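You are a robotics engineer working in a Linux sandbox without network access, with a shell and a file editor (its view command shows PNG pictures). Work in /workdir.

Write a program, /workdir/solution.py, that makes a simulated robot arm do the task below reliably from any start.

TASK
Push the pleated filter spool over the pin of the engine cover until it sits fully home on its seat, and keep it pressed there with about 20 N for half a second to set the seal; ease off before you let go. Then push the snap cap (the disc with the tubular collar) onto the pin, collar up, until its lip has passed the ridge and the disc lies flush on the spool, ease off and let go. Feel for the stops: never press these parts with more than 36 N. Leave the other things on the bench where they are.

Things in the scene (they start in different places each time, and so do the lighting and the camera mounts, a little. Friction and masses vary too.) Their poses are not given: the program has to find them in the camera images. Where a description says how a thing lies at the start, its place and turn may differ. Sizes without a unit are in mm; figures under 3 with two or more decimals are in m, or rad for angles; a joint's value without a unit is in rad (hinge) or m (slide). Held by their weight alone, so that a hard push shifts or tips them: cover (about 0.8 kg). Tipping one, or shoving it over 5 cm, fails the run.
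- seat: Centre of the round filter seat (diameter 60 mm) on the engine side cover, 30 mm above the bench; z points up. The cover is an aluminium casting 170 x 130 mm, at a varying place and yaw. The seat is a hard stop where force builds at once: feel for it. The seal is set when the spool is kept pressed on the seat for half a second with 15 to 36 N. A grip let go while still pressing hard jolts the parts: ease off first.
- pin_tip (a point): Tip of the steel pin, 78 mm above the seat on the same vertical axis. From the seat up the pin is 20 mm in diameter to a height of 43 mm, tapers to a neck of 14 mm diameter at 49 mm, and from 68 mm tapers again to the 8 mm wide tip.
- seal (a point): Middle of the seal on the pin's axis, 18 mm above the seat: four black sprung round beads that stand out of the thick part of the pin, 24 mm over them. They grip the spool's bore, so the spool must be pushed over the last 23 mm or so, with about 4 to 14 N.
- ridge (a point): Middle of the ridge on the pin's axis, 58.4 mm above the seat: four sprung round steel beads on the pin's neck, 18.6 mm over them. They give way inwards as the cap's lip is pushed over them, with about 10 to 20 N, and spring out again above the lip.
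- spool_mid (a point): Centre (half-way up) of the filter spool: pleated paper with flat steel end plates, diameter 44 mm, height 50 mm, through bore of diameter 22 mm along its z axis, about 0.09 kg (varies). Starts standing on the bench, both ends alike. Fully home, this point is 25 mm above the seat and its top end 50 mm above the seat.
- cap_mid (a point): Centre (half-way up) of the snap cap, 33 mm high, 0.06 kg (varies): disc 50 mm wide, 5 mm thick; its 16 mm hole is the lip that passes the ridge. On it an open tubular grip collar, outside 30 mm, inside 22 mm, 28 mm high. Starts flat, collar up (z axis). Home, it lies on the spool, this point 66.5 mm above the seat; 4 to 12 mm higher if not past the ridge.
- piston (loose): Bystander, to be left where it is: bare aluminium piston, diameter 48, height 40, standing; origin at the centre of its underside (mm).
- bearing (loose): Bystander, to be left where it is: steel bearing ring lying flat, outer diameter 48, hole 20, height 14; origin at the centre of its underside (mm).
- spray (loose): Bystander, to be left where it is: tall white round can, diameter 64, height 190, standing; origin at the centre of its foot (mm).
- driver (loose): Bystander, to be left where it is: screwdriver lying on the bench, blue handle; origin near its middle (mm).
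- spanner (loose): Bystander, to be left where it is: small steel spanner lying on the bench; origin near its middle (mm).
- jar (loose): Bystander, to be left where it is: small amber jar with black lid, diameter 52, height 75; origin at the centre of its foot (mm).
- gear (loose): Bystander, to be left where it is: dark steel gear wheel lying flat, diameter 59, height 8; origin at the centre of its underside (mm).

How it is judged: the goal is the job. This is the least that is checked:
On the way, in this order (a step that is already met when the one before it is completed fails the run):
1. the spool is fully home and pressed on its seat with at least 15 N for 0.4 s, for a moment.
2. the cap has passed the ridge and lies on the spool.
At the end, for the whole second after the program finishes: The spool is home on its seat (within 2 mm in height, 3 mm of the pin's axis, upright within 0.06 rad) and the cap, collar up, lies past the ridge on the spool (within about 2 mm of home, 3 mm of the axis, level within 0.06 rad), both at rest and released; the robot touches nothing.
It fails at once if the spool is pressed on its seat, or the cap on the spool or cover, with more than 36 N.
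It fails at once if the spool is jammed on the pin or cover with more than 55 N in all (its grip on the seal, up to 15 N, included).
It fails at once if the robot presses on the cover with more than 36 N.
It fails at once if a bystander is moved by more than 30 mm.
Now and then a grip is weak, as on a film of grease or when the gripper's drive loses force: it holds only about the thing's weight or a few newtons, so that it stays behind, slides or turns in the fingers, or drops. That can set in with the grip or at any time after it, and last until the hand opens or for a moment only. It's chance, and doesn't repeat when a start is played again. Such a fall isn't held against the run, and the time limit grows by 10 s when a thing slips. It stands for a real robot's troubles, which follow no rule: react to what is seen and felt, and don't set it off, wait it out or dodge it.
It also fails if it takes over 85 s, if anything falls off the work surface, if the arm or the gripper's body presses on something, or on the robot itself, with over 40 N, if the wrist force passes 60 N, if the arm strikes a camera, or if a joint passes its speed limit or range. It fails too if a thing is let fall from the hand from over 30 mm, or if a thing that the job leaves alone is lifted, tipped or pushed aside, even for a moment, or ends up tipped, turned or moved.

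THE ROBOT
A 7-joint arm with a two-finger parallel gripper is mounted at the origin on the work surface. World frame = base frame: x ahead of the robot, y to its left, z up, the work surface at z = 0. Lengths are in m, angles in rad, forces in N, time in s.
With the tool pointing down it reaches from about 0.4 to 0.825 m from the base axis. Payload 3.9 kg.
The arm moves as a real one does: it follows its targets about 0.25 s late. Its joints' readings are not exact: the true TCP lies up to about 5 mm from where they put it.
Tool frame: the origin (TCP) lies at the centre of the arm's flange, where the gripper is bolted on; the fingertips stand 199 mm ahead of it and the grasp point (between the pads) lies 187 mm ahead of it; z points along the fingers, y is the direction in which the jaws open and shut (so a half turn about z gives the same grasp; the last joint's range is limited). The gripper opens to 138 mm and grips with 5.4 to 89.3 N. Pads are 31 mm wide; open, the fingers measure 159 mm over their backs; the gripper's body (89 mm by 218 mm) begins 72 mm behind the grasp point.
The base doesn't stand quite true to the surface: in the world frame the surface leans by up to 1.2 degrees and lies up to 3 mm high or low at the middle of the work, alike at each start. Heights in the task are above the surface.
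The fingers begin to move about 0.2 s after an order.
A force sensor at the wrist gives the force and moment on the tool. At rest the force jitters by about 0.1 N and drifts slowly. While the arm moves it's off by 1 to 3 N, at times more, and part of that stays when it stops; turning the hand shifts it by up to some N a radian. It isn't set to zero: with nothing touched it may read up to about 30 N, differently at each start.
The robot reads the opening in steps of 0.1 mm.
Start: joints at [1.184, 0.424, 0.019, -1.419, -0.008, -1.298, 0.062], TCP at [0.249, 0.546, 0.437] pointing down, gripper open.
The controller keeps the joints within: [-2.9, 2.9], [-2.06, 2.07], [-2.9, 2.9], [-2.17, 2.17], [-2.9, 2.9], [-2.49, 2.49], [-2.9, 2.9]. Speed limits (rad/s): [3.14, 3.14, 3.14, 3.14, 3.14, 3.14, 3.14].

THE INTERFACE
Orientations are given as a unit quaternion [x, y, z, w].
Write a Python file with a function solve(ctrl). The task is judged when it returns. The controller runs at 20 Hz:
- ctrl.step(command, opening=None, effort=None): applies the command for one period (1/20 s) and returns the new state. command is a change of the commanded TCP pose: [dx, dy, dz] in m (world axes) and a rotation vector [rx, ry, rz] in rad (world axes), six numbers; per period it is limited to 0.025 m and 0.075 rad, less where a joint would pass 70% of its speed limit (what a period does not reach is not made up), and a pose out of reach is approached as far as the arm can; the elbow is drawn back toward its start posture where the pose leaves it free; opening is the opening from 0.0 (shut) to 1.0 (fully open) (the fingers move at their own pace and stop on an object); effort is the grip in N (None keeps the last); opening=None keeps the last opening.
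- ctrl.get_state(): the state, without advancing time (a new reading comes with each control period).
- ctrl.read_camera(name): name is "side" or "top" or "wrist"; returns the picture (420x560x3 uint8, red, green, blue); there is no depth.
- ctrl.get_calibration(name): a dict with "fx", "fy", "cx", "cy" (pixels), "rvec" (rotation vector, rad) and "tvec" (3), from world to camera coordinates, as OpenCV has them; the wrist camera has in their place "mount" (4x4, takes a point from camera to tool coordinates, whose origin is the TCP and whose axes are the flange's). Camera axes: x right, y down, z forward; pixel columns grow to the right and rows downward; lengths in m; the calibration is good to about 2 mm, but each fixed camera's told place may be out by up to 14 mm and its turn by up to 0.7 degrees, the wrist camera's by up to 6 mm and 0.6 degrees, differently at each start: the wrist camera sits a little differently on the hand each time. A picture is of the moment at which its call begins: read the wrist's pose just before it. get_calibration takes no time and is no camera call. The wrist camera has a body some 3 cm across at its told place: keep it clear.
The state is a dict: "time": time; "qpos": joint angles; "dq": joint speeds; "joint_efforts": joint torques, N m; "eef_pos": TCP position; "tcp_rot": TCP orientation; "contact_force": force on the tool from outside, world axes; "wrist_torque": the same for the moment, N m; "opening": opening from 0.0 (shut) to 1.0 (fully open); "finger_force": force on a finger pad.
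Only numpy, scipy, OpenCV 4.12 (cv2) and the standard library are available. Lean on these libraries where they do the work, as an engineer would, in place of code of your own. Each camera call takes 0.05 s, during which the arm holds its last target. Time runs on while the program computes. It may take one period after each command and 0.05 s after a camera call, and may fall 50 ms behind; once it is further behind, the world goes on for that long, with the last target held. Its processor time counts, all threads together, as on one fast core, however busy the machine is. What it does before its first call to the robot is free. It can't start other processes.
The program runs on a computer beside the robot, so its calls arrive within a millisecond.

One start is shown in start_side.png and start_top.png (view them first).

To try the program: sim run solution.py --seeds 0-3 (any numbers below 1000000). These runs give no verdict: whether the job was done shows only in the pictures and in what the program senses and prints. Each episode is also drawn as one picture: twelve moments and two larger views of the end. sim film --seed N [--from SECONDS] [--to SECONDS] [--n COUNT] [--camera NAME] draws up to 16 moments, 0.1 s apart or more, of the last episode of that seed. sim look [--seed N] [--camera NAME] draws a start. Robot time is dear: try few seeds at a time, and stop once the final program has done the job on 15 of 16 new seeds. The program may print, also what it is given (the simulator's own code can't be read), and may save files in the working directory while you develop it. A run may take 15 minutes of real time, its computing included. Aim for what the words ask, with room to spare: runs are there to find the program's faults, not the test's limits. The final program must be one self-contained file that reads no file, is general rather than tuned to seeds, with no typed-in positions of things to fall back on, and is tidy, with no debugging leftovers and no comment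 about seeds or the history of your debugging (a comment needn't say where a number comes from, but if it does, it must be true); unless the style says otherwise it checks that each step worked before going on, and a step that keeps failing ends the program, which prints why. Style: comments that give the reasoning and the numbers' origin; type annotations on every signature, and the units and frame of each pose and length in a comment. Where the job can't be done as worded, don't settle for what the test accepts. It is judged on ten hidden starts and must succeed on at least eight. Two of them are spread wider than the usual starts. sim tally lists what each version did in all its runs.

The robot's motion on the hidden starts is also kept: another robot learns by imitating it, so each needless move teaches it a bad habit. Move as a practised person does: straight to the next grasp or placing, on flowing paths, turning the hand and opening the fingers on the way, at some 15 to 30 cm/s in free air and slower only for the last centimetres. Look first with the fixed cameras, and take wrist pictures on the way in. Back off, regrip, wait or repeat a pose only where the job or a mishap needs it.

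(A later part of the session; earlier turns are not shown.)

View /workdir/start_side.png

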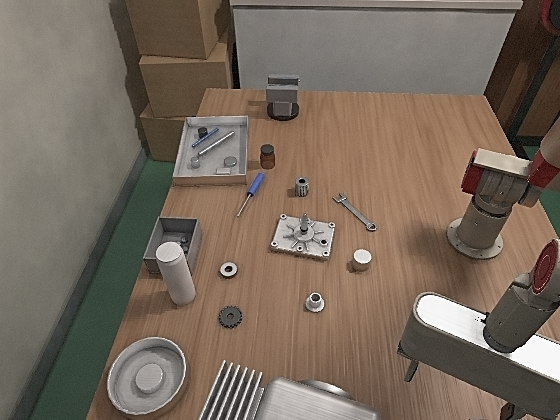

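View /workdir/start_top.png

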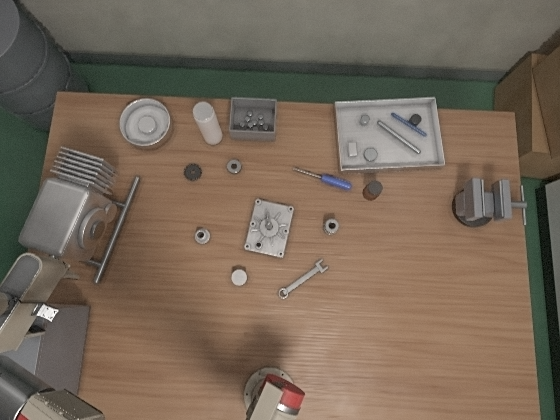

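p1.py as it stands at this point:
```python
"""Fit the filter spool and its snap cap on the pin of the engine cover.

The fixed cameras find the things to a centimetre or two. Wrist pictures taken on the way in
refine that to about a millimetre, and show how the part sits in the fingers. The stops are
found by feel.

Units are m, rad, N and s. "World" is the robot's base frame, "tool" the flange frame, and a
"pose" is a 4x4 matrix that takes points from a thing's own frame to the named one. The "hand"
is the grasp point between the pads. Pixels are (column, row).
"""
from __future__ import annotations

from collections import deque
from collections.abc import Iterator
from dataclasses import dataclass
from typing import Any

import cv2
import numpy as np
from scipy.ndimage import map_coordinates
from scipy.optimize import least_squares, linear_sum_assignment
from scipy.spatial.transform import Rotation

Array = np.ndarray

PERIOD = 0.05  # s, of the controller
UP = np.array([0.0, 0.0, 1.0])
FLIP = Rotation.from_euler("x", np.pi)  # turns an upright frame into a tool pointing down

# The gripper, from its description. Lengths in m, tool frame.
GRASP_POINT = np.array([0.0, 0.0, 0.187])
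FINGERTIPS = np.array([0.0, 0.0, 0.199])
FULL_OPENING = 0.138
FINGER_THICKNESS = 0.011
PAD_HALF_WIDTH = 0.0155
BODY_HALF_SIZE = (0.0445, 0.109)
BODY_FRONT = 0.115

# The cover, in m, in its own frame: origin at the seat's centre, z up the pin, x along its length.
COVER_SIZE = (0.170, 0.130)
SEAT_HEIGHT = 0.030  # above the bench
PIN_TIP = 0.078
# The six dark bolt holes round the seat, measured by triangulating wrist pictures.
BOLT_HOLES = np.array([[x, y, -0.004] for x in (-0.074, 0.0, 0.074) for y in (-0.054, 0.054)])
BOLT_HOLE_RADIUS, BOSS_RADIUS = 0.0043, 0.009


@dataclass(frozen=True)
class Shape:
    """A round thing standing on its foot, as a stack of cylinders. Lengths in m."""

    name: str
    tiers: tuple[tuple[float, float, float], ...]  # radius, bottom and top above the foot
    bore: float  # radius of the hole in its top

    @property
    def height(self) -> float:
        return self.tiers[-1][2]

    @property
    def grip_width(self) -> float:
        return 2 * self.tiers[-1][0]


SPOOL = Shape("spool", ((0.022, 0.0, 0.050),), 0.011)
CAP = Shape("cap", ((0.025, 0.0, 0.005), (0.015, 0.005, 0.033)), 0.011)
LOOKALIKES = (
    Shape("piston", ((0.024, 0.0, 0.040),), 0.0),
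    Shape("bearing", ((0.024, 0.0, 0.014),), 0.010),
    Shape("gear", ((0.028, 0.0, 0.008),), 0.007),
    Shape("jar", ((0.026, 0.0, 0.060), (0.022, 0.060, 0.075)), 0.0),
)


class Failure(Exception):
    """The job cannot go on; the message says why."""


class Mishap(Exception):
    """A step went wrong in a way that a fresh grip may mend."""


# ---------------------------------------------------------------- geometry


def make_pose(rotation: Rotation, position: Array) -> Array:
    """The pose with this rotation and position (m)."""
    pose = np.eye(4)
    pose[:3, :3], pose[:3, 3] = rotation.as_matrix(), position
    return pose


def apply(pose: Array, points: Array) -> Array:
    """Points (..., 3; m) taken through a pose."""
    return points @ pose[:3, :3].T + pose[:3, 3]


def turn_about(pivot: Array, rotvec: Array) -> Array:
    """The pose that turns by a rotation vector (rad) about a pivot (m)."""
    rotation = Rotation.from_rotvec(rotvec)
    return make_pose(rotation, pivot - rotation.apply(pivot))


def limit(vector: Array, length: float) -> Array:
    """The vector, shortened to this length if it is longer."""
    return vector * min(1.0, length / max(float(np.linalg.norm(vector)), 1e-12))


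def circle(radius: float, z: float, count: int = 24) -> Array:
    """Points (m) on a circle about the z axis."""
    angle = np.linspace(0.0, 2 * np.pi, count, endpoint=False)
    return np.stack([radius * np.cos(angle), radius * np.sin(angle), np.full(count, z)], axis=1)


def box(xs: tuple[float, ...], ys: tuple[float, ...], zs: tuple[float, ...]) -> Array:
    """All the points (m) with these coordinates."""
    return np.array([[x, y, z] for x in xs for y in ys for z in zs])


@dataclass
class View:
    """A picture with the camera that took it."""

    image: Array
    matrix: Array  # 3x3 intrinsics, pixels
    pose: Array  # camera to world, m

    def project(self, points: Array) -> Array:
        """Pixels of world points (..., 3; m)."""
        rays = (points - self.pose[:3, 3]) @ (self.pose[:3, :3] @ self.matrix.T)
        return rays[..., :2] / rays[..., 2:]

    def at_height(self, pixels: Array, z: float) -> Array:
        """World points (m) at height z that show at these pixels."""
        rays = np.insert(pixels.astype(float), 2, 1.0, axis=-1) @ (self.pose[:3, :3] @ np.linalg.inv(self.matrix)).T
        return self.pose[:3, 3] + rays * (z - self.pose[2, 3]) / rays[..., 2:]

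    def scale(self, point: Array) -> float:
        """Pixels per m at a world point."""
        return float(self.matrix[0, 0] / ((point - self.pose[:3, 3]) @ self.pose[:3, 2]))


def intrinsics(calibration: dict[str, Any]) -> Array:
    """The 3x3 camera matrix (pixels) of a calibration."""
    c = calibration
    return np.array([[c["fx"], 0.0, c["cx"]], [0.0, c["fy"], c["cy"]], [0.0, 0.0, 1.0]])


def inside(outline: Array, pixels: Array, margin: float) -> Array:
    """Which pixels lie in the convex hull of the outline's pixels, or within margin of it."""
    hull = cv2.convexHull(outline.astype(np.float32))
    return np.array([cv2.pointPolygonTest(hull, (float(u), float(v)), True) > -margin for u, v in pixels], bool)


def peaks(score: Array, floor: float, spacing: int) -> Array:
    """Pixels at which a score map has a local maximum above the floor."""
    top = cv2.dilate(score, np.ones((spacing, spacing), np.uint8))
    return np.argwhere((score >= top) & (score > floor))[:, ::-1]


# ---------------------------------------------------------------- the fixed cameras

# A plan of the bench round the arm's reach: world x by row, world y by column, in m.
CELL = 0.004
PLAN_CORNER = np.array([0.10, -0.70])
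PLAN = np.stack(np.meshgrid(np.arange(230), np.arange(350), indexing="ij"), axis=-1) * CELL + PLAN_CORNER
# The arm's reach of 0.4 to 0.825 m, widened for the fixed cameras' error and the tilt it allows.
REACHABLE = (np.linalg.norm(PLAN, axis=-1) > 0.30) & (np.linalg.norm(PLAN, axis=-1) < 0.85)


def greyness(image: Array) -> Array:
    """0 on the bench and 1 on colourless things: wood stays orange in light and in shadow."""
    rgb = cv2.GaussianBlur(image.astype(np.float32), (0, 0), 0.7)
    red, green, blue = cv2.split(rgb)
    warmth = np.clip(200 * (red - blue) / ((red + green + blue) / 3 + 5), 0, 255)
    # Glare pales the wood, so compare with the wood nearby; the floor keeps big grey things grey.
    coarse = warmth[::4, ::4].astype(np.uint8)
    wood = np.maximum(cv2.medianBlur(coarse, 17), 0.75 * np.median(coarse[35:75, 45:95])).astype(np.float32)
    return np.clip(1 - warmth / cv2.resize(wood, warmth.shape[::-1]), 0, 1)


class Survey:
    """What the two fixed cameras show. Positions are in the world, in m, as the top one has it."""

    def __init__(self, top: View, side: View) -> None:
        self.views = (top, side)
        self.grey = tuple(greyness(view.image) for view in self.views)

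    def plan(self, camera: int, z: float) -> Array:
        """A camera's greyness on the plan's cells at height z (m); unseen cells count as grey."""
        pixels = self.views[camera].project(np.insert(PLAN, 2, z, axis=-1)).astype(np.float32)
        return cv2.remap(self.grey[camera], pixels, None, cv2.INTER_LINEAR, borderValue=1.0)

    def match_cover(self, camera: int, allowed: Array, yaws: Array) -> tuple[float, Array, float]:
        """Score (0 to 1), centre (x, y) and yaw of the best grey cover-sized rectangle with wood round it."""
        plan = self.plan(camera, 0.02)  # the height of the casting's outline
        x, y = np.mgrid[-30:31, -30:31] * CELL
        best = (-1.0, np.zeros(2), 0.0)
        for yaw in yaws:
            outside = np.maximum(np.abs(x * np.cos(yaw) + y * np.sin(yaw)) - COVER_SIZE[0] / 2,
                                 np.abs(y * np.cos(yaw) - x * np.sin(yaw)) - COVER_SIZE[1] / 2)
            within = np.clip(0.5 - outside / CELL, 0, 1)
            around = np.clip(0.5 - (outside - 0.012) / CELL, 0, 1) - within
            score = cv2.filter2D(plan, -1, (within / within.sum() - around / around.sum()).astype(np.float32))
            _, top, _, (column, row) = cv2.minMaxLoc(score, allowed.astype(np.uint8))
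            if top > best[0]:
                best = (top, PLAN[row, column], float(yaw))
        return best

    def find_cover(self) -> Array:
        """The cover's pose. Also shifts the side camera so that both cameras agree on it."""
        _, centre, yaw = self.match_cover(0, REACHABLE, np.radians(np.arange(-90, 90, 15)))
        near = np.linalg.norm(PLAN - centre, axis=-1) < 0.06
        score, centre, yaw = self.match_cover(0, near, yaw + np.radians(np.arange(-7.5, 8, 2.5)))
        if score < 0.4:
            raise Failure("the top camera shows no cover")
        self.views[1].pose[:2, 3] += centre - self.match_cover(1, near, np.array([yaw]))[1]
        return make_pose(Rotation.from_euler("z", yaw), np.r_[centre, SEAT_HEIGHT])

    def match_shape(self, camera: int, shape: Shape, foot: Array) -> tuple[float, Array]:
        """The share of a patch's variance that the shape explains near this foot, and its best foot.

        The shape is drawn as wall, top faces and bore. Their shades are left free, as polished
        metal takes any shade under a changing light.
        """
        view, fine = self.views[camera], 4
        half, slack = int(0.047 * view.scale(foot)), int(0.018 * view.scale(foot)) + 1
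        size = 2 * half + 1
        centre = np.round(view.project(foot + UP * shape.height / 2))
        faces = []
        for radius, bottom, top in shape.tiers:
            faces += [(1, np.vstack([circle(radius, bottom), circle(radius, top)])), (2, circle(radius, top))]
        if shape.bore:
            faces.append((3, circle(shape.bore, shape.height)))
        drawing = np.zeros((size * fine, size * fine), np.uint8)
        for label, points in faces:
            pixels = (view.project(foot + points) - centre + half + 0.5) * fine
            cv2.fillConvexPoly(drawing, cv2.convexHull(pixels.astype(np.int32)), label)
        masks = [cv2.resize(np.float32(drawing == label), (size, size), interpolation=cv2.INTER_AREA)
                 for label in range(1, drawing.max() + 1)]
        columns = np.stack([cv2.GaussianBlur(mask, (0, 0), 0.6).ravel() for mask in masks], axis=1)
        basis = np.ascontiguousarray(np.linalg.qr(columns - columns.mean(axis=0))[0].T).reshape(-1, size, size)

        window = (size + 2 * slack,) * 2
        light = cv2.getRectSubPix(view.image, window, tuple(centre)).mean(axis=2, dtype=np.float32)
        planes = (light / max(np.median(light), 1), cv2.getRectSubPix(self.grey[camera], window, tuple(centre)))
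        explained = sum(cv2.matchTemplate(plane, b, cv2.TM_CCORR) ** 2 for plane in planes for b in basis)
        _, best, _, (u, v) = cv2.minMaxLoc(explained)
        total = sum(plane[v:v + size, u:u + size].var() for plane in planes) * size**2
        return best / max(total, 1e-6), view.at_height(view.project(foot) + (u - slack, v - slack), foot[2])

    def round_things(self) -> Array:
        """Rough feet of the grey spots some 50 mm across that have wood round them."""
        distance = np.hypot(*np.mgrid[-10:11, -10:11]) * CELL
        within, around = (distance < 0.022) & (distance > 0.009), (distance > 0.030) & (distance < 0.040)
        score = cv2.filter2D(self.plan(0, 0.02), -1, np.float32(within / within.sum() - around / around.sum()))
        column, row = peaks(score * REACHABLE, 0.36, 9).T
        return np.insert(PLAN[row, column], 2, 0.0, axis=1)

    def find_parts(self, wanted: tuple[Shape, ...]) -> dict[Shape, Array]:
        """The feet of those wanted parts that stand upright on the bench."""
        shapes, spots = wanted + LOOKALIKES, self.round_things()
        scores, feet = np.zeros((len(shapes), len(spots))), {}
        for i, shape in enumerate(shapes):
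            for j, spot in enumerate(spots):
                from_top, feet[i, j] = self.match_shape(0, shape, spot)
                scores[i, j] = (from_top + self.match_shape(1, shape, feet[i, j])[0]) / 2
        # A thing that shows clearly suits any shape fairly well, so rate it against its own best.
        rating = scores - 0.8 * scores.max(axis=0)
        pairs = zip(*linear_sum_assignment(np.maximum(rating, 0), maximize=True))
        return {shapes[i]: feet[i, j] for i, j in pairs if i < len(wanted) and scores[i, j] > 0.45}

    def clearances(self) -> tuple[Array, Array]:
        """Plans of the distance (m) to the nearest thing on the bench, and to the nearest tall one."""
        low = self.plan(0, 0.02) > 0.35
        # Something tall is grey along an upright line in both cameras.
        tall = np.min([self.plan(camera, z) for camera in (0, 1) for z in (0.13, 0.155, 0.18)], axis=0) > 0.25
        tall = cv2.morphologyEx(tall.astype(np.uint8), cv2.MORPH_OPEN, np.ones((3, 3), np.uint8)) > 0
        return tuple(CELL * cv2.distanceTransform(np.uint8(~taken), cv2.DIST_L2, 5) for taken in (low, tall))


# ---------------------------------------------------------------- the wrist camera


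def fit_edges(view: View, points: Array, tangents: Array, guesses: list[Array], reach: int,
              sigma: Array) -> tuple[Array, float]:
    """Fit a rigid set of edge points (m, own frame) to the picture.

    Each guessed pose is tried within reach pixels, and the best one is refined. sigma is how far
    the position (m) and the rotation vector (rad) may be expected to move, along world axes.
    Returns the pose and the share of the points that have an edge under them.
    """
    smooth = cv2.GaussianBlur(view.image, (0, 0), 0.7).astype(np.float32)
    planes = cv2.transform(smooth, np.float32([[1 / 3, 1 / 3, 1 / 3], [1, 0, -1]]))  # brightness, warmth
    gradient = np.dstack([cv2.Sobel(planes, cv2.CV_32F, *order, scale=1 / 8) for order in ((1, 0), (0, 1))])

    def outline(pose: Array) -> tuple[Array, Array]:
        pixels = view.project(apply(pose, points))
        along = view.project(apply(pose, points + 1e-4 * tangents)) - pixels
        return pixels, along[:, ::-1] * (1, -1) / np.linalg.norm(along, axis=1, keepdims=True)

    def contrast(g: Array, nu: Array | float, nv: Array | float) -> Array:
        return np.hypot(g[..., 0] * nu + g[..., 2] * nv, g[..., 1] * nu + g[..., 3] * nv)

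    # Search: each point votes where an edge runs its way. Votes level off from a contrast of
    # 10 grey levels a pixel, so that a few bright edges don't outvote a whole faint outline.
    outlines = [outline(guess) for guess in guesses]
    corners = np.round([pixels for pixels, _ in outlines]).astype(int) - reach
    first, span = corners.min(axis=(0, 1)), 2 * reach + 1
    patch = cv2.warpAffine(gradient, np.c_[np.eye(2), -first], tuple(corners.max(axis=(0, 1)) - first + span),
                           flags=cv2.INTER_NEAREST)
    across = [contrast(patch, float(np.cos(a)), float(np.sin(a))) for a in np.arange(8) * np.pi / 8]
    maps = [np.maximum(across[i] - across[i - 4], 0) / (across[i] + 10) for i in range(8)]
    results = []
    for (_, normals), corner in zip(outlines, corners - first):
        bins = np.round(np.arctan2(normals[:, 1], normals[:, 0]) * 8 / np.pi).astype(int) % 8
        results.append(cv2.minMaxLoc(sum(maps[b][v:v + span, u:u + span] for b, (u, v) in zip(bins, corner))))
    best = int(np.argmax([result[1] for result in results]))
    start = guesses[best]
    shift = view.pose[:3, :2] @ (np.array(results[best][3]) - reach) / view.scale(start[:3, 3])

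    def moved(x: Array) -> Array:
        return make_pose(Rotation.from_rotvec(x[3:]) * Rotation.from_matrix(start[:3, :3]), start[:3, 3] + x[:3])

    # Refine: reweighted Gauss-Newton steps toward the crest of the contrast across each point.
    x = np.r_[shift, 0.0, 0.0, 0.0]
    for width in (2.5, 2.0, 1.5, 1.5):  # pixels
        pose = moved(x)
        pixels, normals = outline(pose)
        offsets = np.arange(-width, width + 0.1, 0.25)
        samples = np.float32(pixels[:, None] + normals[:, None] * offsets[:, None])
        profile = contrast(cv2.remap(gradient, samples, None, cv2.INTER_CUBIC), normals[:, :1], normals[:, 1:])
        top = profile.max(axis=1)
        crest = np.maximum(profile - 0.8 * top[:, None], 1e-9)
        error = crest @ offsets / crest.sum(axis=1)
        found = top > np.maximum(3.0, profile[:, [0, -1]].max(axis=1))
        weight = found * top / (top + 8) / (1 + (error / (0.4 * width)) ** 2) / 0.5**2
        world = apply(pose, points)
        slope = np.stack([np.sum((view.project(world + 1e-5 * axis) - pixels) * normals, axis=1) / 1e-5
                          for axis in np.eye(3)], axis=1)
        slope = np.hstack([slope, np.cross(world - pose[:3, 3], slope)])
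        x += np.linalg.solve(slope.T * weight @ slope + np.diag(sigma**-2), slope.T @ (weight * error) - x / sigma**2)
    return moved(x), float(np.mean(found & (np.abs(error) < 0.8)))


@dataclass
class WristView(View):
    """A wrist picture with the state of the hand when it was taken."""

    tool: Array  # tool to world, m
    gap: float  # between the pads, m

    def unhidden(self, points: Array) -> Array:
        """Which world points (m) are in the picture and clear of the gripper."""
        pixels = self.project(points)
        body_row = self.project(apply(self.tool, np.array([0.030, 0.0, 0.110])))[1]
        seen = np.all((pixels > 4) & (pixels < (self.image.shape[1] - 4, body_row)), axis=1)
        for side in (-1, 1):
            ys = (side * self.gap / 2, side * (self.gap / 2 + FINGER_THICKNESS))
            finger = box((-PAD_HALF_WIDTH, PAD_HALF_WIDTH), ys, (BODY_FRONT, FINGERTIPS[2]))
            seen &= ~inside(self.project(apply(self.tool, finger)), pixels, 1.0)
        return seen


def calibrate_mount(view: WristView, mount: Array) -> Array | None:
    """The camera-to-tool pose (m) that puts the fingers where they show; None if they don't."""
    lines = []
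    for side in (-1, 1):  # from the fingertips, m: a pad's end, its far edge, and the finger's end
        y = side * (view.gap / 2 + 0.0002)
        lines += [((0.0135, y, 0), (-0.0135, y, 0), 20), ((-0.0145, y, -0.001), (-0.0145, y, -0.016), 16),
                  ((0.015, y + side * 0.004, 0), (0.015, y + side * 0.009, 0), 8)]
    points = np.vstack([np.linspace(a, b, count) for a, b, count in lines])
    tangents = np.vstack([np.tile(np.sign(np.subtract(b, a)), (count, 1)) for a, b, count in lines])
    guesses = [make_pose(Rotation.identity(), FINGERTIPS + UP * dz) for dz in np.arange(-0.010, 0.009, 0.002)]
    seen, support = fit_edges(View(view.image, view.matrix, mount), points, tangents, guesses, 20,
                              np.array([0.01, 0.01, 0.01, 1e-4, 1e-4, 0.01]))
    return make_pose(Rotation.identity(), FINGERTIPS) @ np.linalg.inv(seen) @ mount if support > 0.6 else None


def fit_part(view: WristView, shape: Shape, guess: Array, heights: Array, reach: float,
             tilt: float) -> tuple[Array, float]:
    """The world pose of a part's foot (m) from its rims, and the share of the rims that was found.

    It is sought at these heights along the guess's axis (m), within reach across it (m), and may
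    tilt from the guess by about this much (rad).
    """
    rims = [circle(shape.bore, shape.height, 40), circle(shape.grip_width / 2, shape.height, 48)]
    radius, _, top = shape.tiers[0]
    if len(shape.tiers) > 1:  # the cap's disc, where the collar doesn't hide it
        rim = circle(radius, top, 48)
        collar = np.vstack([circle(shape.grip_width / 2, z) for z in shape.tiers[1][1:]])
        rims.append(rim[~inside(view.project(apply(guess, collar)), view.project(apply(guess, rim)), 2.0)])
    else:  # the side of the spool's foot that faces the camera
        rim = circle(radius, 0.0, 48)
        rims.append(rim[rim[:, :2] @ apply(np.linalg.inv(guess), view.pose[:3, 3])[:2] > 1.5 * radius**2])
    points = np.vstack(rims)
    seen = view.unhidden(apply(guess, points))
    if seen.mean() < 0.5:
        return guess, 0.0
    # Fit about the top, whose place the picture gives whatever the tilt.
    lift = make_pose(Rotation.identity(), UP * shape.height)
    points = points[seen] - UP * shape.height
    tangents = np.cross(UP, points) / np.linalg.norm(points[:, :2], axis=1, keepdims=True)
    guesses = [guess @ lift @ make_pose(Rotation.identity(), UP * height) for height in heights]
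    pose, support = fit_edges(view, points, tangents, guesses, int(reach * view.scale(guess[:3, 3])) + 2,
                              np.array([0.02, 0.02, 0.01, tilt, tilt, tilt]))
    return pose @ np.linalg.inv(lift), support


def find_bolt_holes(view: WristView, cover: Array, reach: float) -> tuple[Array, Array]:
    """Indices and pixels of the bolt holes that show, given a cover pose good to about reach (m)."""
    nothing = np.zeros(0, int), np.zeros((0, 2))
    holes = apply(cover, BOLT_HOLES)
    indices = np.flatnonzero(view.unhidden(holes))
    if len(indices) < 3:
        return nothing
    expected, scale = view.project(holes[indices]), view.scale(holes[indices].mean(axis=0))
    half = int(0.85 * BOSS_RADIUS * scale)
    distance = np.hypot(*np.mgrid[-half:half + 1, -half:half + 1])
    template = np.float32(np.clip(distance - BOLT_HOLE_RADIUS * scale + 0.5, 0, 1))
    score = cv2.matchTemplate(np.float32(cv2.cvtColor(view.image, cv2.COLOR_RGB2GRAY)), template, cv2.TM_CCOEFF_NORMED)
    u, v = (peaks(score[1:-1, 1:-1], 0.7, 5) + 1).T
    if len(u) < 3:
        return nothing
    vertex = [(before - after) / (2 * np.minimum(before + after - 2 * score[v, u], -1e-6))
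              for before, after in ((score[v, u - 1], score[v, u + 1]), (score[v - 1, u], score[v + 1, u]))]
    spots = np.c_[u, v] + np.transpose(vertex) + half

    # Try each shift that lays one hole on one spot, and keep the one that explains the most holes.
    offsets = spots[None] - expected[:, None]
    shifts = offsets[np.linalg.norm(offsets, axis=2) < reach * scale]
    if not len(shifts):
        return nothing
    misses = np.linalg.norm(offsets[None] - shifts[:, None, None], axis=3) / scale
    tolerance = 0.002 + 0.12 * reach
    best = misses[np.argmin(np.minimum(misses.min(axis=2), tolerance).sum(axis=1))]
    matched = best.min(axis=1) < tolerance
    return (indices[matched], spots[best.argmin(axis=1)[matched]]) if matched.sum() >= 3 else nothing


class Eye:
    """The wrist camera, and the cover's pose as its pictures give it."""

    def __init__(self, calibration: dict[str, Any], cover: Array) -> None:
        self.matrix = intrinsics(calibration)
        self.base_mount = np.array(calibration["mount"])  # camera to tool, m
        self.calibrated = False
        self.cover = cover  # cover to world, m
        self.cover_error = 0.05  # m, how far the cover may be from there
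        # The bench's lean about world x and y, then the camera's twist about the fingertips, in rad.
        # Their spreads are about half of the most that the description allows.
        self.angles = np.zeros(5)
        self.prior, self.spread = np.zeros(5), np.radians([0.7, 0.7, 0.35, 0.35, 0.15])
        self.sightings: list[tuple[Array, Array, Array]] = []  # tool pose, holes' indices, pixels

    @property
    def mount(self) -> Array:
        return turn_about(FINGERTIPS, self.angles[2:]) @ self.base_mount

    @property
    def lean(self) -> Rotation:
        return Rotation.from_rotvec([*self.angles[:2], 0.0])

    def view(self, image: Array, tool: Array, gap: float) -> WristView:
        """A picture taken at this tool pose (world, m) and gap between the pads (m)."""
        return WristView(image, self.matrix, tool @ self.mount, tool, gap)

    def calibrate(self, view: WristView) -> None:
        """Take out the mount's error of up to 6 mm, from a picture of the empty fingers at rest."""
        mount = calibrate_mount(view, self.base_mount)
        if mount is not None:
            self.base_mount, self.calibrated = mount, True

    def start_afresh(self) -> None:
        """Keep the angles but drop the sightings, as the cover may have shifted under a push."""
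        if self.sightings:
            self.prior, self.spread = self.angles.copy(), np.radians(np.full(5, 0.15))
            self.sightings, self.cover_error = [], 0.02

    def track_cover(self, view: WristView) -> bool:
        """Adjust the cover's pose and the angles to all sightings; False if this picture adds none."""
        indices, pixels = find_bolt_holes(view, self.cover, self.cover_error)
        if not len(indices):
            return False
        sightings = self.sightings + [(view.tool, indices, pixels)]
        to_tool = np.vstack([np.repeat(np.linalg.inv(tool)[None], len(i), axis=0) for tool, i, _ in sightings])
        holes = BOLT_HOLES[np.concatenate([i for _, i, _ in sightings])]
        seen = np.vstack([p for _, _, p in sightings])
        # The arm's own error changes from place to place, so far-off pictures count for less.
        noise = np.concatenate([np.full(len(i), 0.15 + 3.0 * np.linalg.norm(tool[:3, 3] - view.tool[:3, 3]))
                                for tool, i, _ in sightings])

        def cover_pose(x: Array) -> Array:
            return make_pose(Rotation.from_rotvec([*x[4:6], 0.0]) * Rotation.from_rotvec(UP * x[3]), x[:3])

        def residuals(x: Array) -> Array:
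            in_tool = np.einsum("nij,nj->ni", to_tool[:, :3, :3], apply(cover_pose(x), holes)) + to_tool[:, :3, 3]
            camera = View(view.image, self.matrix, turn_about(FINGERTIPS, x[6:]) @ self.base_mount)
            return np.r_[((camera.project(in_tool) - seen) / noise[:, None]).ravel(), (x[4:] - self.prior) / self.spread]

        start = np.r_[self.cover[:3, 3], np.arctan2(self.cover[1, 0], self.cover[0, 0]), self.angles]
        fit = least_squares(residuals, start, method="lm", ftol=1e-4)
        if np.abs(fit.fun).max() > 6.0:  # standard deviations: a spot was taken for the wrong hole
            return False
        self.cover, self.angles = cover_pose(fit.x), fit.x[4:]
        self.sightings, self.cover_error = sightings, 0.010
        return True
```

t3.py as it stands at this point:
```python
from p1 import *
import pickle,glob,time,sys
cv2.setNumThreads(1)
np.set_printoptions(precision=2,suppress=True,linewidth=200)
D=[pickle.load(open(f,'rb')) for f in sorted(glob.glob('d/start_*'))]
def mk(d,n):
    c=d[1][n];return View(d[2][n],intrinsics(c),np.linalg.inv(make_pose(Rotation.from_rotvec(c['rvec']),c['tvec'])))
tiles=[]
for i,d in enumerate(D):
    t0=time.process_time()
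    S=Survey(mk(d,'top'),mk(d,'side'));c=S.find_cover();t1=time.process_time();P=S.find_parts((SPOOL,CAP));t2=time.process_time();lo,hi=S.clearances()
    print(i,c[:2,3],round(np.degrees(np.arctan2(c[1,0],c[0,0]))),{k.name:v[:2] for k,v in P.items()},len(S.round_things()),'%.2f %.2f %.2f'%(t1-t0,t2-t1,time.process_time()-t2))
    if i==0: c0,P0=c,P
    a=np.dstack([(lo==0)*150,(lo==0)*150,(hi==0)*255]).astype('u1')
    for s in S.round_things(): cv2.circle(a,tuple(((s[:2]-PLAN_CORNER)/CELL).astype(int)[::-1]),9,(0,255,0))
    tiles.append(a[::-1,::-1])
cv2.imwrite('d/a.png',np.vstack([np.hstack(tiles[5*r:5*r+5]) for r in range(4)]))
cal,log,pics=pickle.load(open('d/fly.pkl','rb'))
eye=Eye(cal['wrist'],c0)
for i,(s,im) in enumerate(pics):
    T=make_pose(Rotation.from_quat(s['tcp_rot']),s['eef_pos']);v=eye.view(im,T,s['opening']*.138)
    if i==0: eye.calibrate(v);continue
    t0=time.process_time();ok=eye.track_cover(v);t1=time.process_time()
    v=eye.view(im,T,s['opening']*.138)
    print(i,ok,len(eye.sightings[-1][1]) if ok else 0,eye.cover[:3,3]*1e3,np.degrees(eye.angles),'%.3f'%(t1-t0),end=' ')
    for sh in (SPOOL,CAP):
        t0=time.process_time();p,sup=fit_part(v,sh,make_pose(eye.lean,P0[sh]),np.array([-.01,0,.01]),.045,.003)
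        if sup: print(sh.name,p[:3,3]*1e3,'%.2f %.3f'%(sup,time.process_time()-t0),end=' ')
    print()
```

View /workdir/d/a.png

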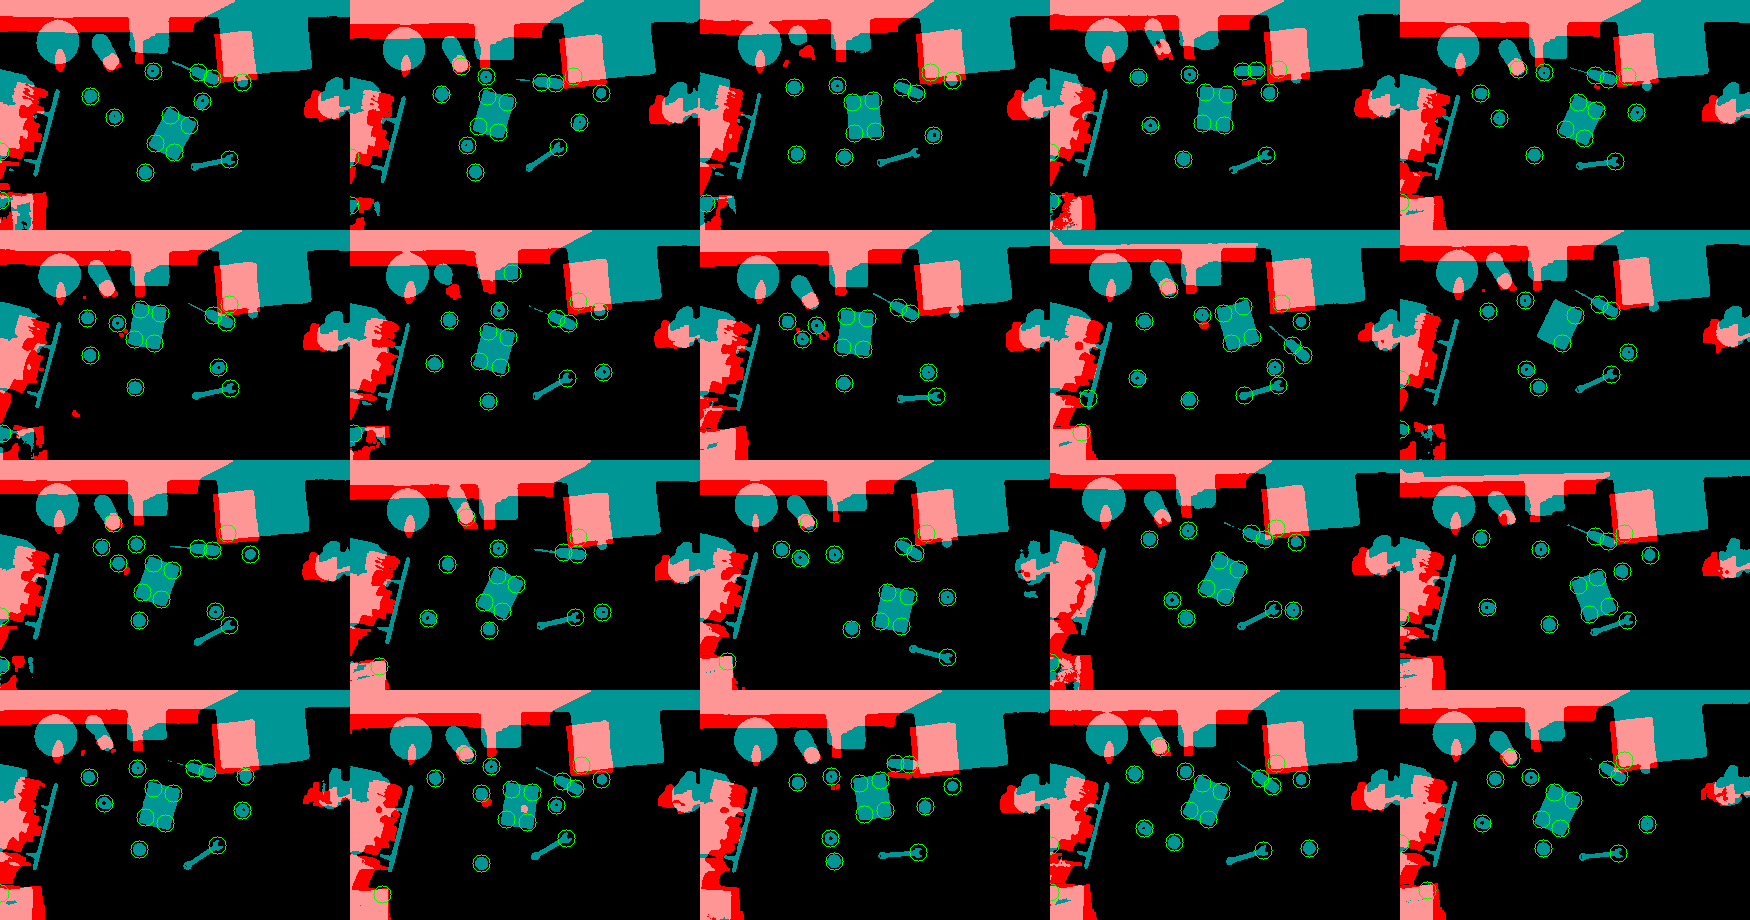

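```bash
cd /workdir; cat >> t3.py <<'E'
print()
tiles=[]
for sh,idx,rims in ((SPOOL,(3,4,6,7,8,11,12),((.011,.05),(.022,.05))),(CAP,(2,3,4,11,12,13,14,15),((.011,.033),(.015,.033),(.025,.005)))):
    V=[];A=np.zeros((3,3));b=np.zeros(3)
    for i in idx:
        s,im=pics[i];v=eye.view(im,make_pose(Rotation.from_quat(s['tcp_rot']),s['eef_pos']),s['opening']*.138);V.append(v)
        p,sup=fit_part(v,sh,make_pose(eye.lean,P0[sh]),np.array([-.01,0,.01]),.045,.003)
        d=apply(p,UP*sh.height)-v.pose[:3,3];d/=np.linalg.norm(d);Q=np.eye(3)-np.outer(d,d);A+=Q;b+=Q@v.pose[:3,3]
    top=np.linalg.solve(A,b);print(sh.name,(top-UP*sh.height)*1e3)
    for i,v in zip(idx,V):
        p,sup=fit_part(v,sh,make_pose(eye.lean,P0[sh]),np.array([-.01,0,.01]),.045,.003)
        t=v.at_height(v.project(apply(p,UP*sh.height)),top[2])-UP*sh.height
        out=[]
        g=cv2.GaussianBlur(v.image.astype('f'),(0,0),.7)
        for r,z in rims:
            rs=np.arange(r-.002,r+.002,.0001);px=np.array([v.project(t+circle(q,z,90)) for q in rs]).astype('f')
            pr=np.stack([map_coordinates(g[...,c],[px[...,1],px[...,0]],order=3) for c in range(3)],-1);e=np.linalg.norm(np.gradient(pr,axis=0),axis=-1)
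            out.append(np.median(rs[e.argmax(0)])*1e3)
        print(i,np.array(out),'%.2f px/mm'%(v.scale(top)/1e3))
        u=np.round(v.project(t+UP*.02)).astype(int)-45;a=cv2.resize(cv2.getRectSubPix(v.image,(91,91),tuple((u+45).astype(float)))[...,::-1],None,fx=5,fy=5,interpolation=cv2.INTER_CUBIC)
        for r,z in rims:
            for q in v.project(t+circle(r,z,40)): cv2.circle(a,tuple(np.round((q-u+.5)*5-.5).astype(int)),1,(0,0,255),-1)
        tiles.append(a)
cv2.imwrite('d/a.png',np.vstack([np.hstack(tiles[3:7]),np.hstack(tiles[-4:])]))
E
python3 t3.py | tail -18
```

View /workdir/d/a.png

```text

spool [ 598.37 -106.49    3.09]
3 [10.8 21.8] 0.97 px/mm
4 [10.8 21.7] 0.98 px/mm
6 [10.9 21.8] 1.31 px/mm
7 [10.6 21.7] 1.12 px/mm
8 [10.7  21.65] 1.46 px/mm
11 [10.9 21.6] 1.11 px/mm
12 [10.4 20.9] 1.08 px/mm
cap [541.76 244.5   -5.89]
2 [11.  14.2 24. ] 0.91 px/mm
3 [10.9  14.05 24.2 ] 0.92 px/mm
4 [10.7 14.3 24.5] 0.89 px/mm
11 [10.4  14.6  24.35] 1.03 px/mm
12 [10.7  14.4  24.35] 1.04 px/mm
13 [11.  14.2 24. ] 1.03 px/mm
14 [10.95 14.1  24.  ] 1.03 px/mm
15 [11.1 14.1 24.1] 1.36 px/mm
```

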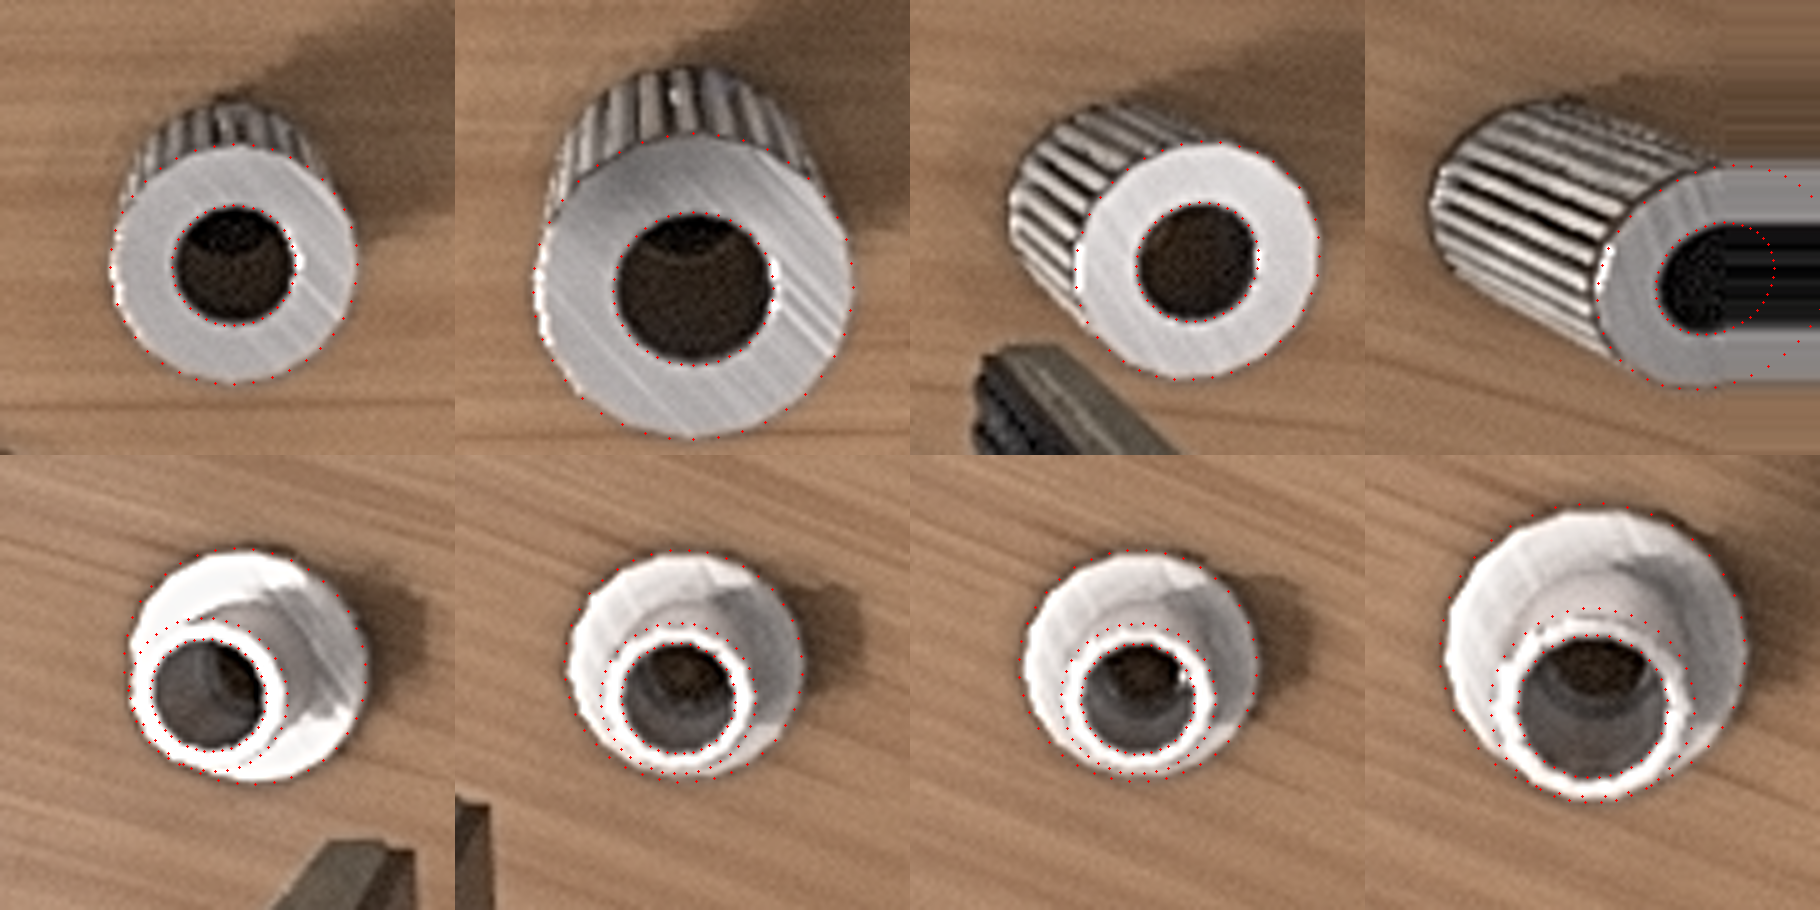

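```bash
cd /workdir; python3 - <<'E'
s=open('p1.py').read()
s=s.replace('''    bore: float  # radius of the hole in its top
''','''    bore: float  # radius of the hole in its top
    bevel: float = 0.0  # how far inside the outer rims their edges show, measured in wrist pictures
''')
s=s.replace('0.050),), 0.011)','0.050),), 0.011, 0.0003)').replace('0.033)), 0.011)','0.033)), 0.011, 0.0007)')
s=s.replace('circle(shape.grip_width / 2, shape.height, 48)]\n    radius, _, top = shape.tiers[0]','circle(shape.grip_width / 2 - shape.bevel, shape.height, 48)]\n    radius, top = shape.tiers[0][0] - shape.bevel, shape.tiers[0][2]')
s=s.replace('[0.7, 0.7, 0.35, 0.35, 0.15]','[0.7, 0.7, 0.45, 0.45, 0.2]')
s=s.replace('''        score = cv2.filter2D(self.plan(0, 0.02), -1, np.float32(within / within.sum() - around / around.sum()))
        column, row = peaks(score * REACHABLE, 0.36, 9).T
''','''        plan = self.plan(0, 0.02)
        filled, crowded = (cv2.filter2D(plan, -1, np.float32(ring / ring.sum())) for ring in (within, around))
        column, row = peaks((filled - 2 * crowded) * REACHABLE, 0.33, 9).T
''')
s=s.replace('''for z in (0.13, 0.155, 0.18)], axis=0) > 0.25
        tall = cv2.morphologyEx(tall.astype(np.uint8), cv2.MORPH_OPEN, np.ones((3, 3), np.uint8)) > 0''','''for z in (0.17, 0.19)], axis=0) > 0.25
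        tall = cv2.morphologyEx(np.uint8(tall), cv2.MORPH_OPEN, cv2.getStructuringElement(cv2.MORPH_ELLIPSE, (9, 9))) > 0''')
open('p1.py','w').write(s)
E
python3 t3.py | head -42; python3 - <<'E'
exec(open('/workdir/t3.py').read().split('cal,log,pics=')[0].replace('print(','(lambda *a:0)('))
E
```

View /workdir/d/a.png

```text
0 [0.48 0.01] -28 {'spool': array([ 0.61, -0.11]), 'cap': array([0.55, 0.24])} 8 0.09 0.15 0.02
1 [0.56 0.12] -18 {'spool': array([ 0.52, -0.22]), 'cap': array([0.44, 0.23])} 9 0.08 0.17 0.02
2 [0.55 0.04] 5 {'spool': array([ 0.47, -0.23]), 'cap': array([0.4 , 0.32])} 7 0.09 0.13 0.02
3 [0.58 0.04] -5 {'spool': array([0.51, 0.29]), 'cap': array([ 0.65, -0.18])} 7 0.08 0.13 0.02
4 [ 0.54 -0.03] -25 {'spool': array([ 0.56, -0.24]), 'cap': array([0.55, 0.31])} 7 0.09 0.13 0.02
5 [0.63 0.11] -10 {'spool': array([ 0.47, -0.17]), 'cap': array([0.52, 0.34])} 7 0.08 0.13 0.02
6 [0.54 0.12] -15 {'spool': array([ 0.44, -0.31]), 'cap': array([0.49, 0.36])} 7 0.08 0.13 0.02
7 [0.61 0.08] -7 {'spool': array([0.63, 0.22]), 'cap': array([ 0.45, -0.22])} 7 0.09 0.14 0.02
8 [ 0.64 -0.05] 15 {'spool': array([0.42, 0.34]), 'cap': array([ 0.47, -0.2 ])} 8 0.08 0.15 0.02
9 [0.64 0.06] -25 {'spool': array([0.46, 0.19]), 'cap': array([ 0.53, -0.22])} 8 0.08 0.16 0.02
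10 [0.53 0.07] -20 {'spool': array([ 0.41, -0.16]), 'cap': array([0.61, 0.23])} 8 0.09 0.15 0.02
11 [0.48 0.1 ] -28 {'spool': array([0.38, 0.38]), 'cap': array([ 0.41, -0.32])} 7 0.09 0.13 0.02
12 [ 0.42 -0.08] -12 {'spool': array([0.62, 0.29]), 'cap': array([ 0.47, -0.3 ])} 7 0.09 0.13 0.02
13 [0.54 0.01] -25 {'spool': array([0.45, 0.2 ]), 'cap': array([ 0.42, -0.28])} 8 0.09 0.15 0.02
14 [ 0.48 -0.08] 20 {'spool': array([0.43, 0.34]), 'cap': array([ 0.58, -0.19])} 8 0.09 0.15 0.02
15 [0.56 0.06] -15 {'spool': array([0.56, 0.27]), 'cap': array([ 0.54, -0.28])} 7 0.09 0.13 0.02
16 [0.56 0.02] -7 {'spool': array([ 0.55, -0.13]), 'cap': array([0.61, 0.17])} 8 0.08 0.15 0.02
17 [0.59 0.01] 10 {'spool': array([0.42, 0.17]), 'cap': array([ 0.55, -0.2 ])} 8 0.09 0.15 0.02
18 [0.57 0.08] -25 {'spool': array([0.46, 0.31]), 'cap': array([ 0.38, -0.34])} 8 0.08 0.15 0.02
19 [0.54 0.07] -25 {'spool': array([0.48, 0.36]), 'cap': array([ 0.48, -0.29])} 7 0.09 0.14 0.02
20 [0.5  0.02] 2 {'spool': array([0.55, 0.14]), 'cap': array([ 0.45, -0.19])} 8 0.09 0.15 0.02
21 [ 0.5 -0.1] -22 {'spool': array([0.45, 0.22]), 'cap': array([ 0.65, -0.18])} 7 0.09 0.14 0.02
22 [0.57 0.02] 7 {'spool': array([0.53, 0.17]), 'cap': array([ 0.49, -0.26])} 8 0.08 0.15 0.02
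23 [ 0.58 -0.08] -22 {'spool': array([ 0.52, -0.2 ]), 'cap': array([0.51, 0.35])} 6 0.09 0.12 0.03
1 False 0 [480.   8.  30.] [0. 0. 0. 0. 0.] 0.000 cap [538.93 241.41 -12.96] 0.95 0.010 
2 True 4 [469.71  12.32  24.  ] [-0.45  0.08  0.15  0.12  0.  ] 0.007 cap [539.95 245.41  -9.34] 0.88 0.013 
3 True 6 [472.41  10.74  27.23] [-0.89 -0.01 -0.51 -0.05 -0.37] 0.007 spool [ 599.3  -111.27   -6.15] 0.88 0.011 cap [540.4  245.72  -7.97] 0.97 0.011 
4 True 5 [472.49  10.48  27.43] [-0.69 -0.05 -0.58 -0.08 -0.41] 0.006 spool [ 598.33 -108.67   -3.76] 0.90 0.010 cap [540.08 245.07  -6.25] 0.98 0.011 
5 True 5 [472.45  10.43  27.51] [-0.67 -0.1  -0.59 -0.09 -0.4 ] 0.006 spool [ 598.25 -108.89   -4.21] 0.91 0.010 cap [540.1  245.18  -6.61] 0.98 0.011 
6 True 4 [473.9    9.97  27.54] [-0.85 -0.38 -0.75  0.3  -0.34] 0.006 spool [ 599.84 -109.22   -0.37] 0.90 0.011 cap [542.26 244.26  -6.53] 1.00 0.011 
7 False 0 [473.9    9.97  27.54] [-0.85 -0.38 -0.75  0.3  -0.34] 0.000 spool [ 598.25 -107.36    0.43] 0.92 0.011 
8 False 0 [473.9    9.97  27.54] [-0.85 -0.38 -0.75  0.3  -0.34] 0.000 spool [ 598.26 -107.23    1.29] 0.92 0.011 
9 False 0 [473.9    9.97  27.54] [-0.85 -0.38 -0.75  0.3  -0.34] 0.000 spool [ 598.13 -107.39    0.4 ] 0.88 0.011 
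10 False 0 [473.9    9.97  27.54] [-0.85 -0.38 -0.75  0.3  -0.34] 0.000 spool [ 598.04 -107.53   -0.  ] 0.93 0.011 
11 False 0 [473.9    9.97  27.54] [-0.85 -0.38 -0.75  0.3  -0.34] 0.000 spool [ 598.09 -108.71   -0.18] 0.87 0.011 cap [542.17 243.5   -5.68] 1.00 0.011 
12 False 0 [473.9    9.97  27.54] [-0.85 -0.38 -0.75  0.3  -0.34] 0.000 spool [ 597.03 -117.59   -7.46] 0.75 0.010 cap [541.5  244.42  -7.09] 0.90 0.011 
13 False 0 [473.9    9.97  27.54] [-0.85 -0.38 -0.75  0.3  -0.34] 0.000 cap [541.07 243.87  -8.36] 0.95 0.011 
14 False 0 [473.9    9.97  27.54] [-0.85 -0.38 -0.75  0.3  -0.34] 0.000 cap [541.18 243.76  -7.66] 0.93 0.012 
15 False 0 [473.9    9.97  27.54] [-0.85 -0.38 -0.75  0.3  -0.34] 0.000 cap [541.32 243.88  -7.  ] 0.87 0.012 

spool [ 598.45 -106.45    3.17]
3 [10.8 21.8] 0.97 px/mm
```

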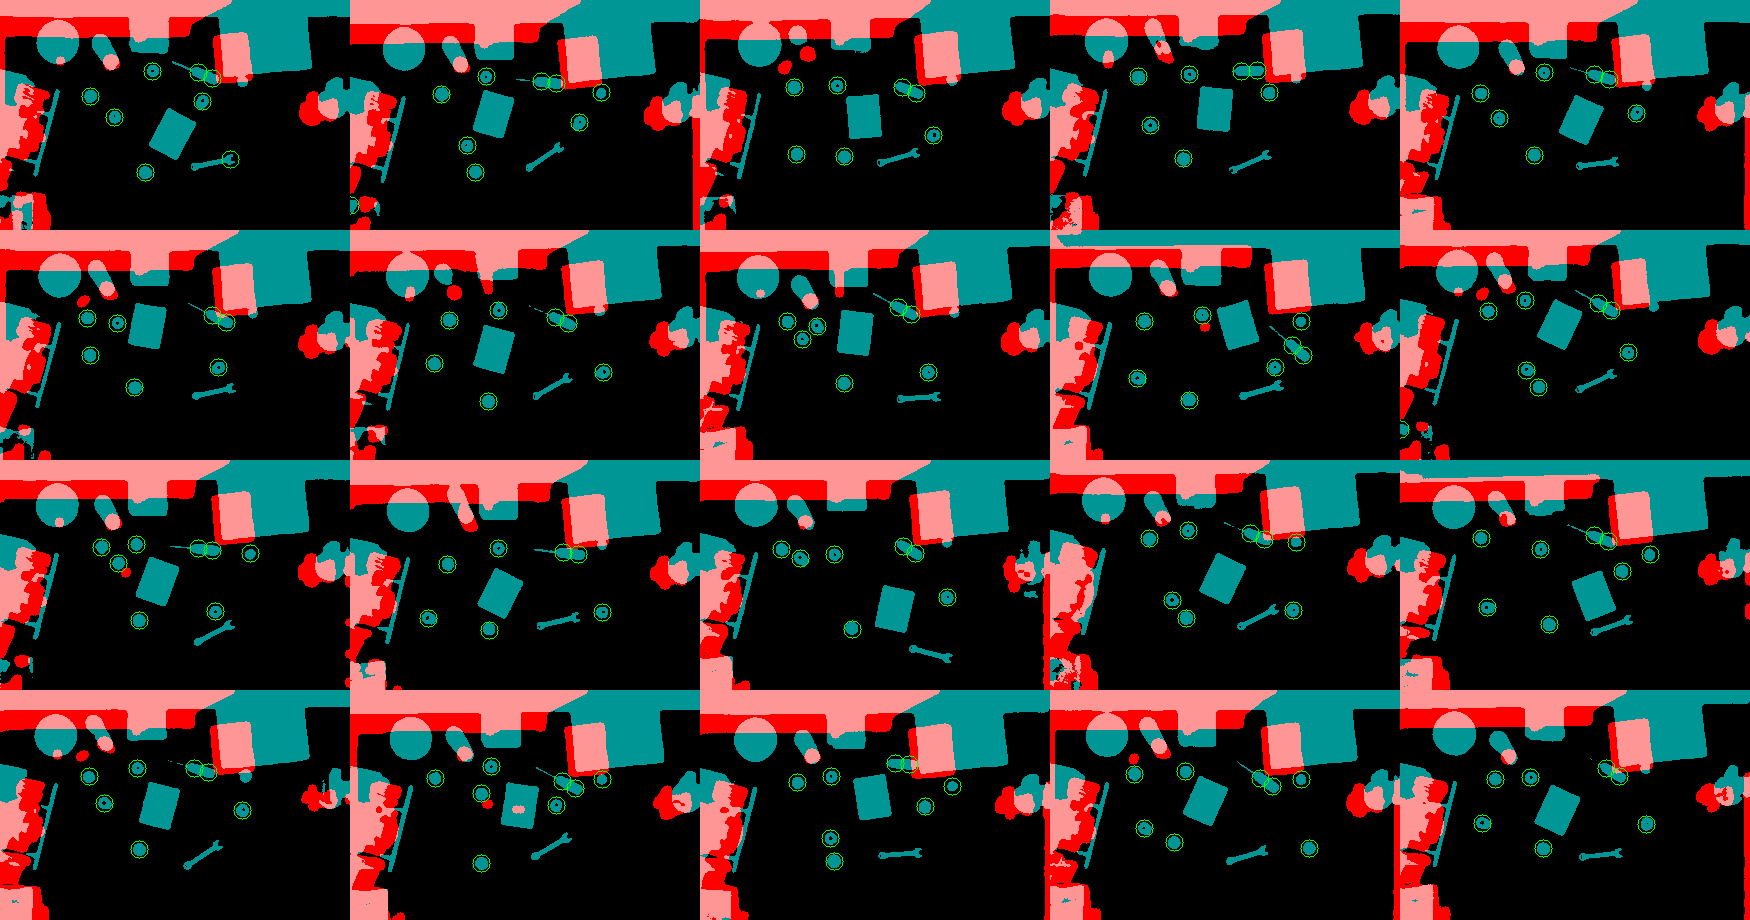

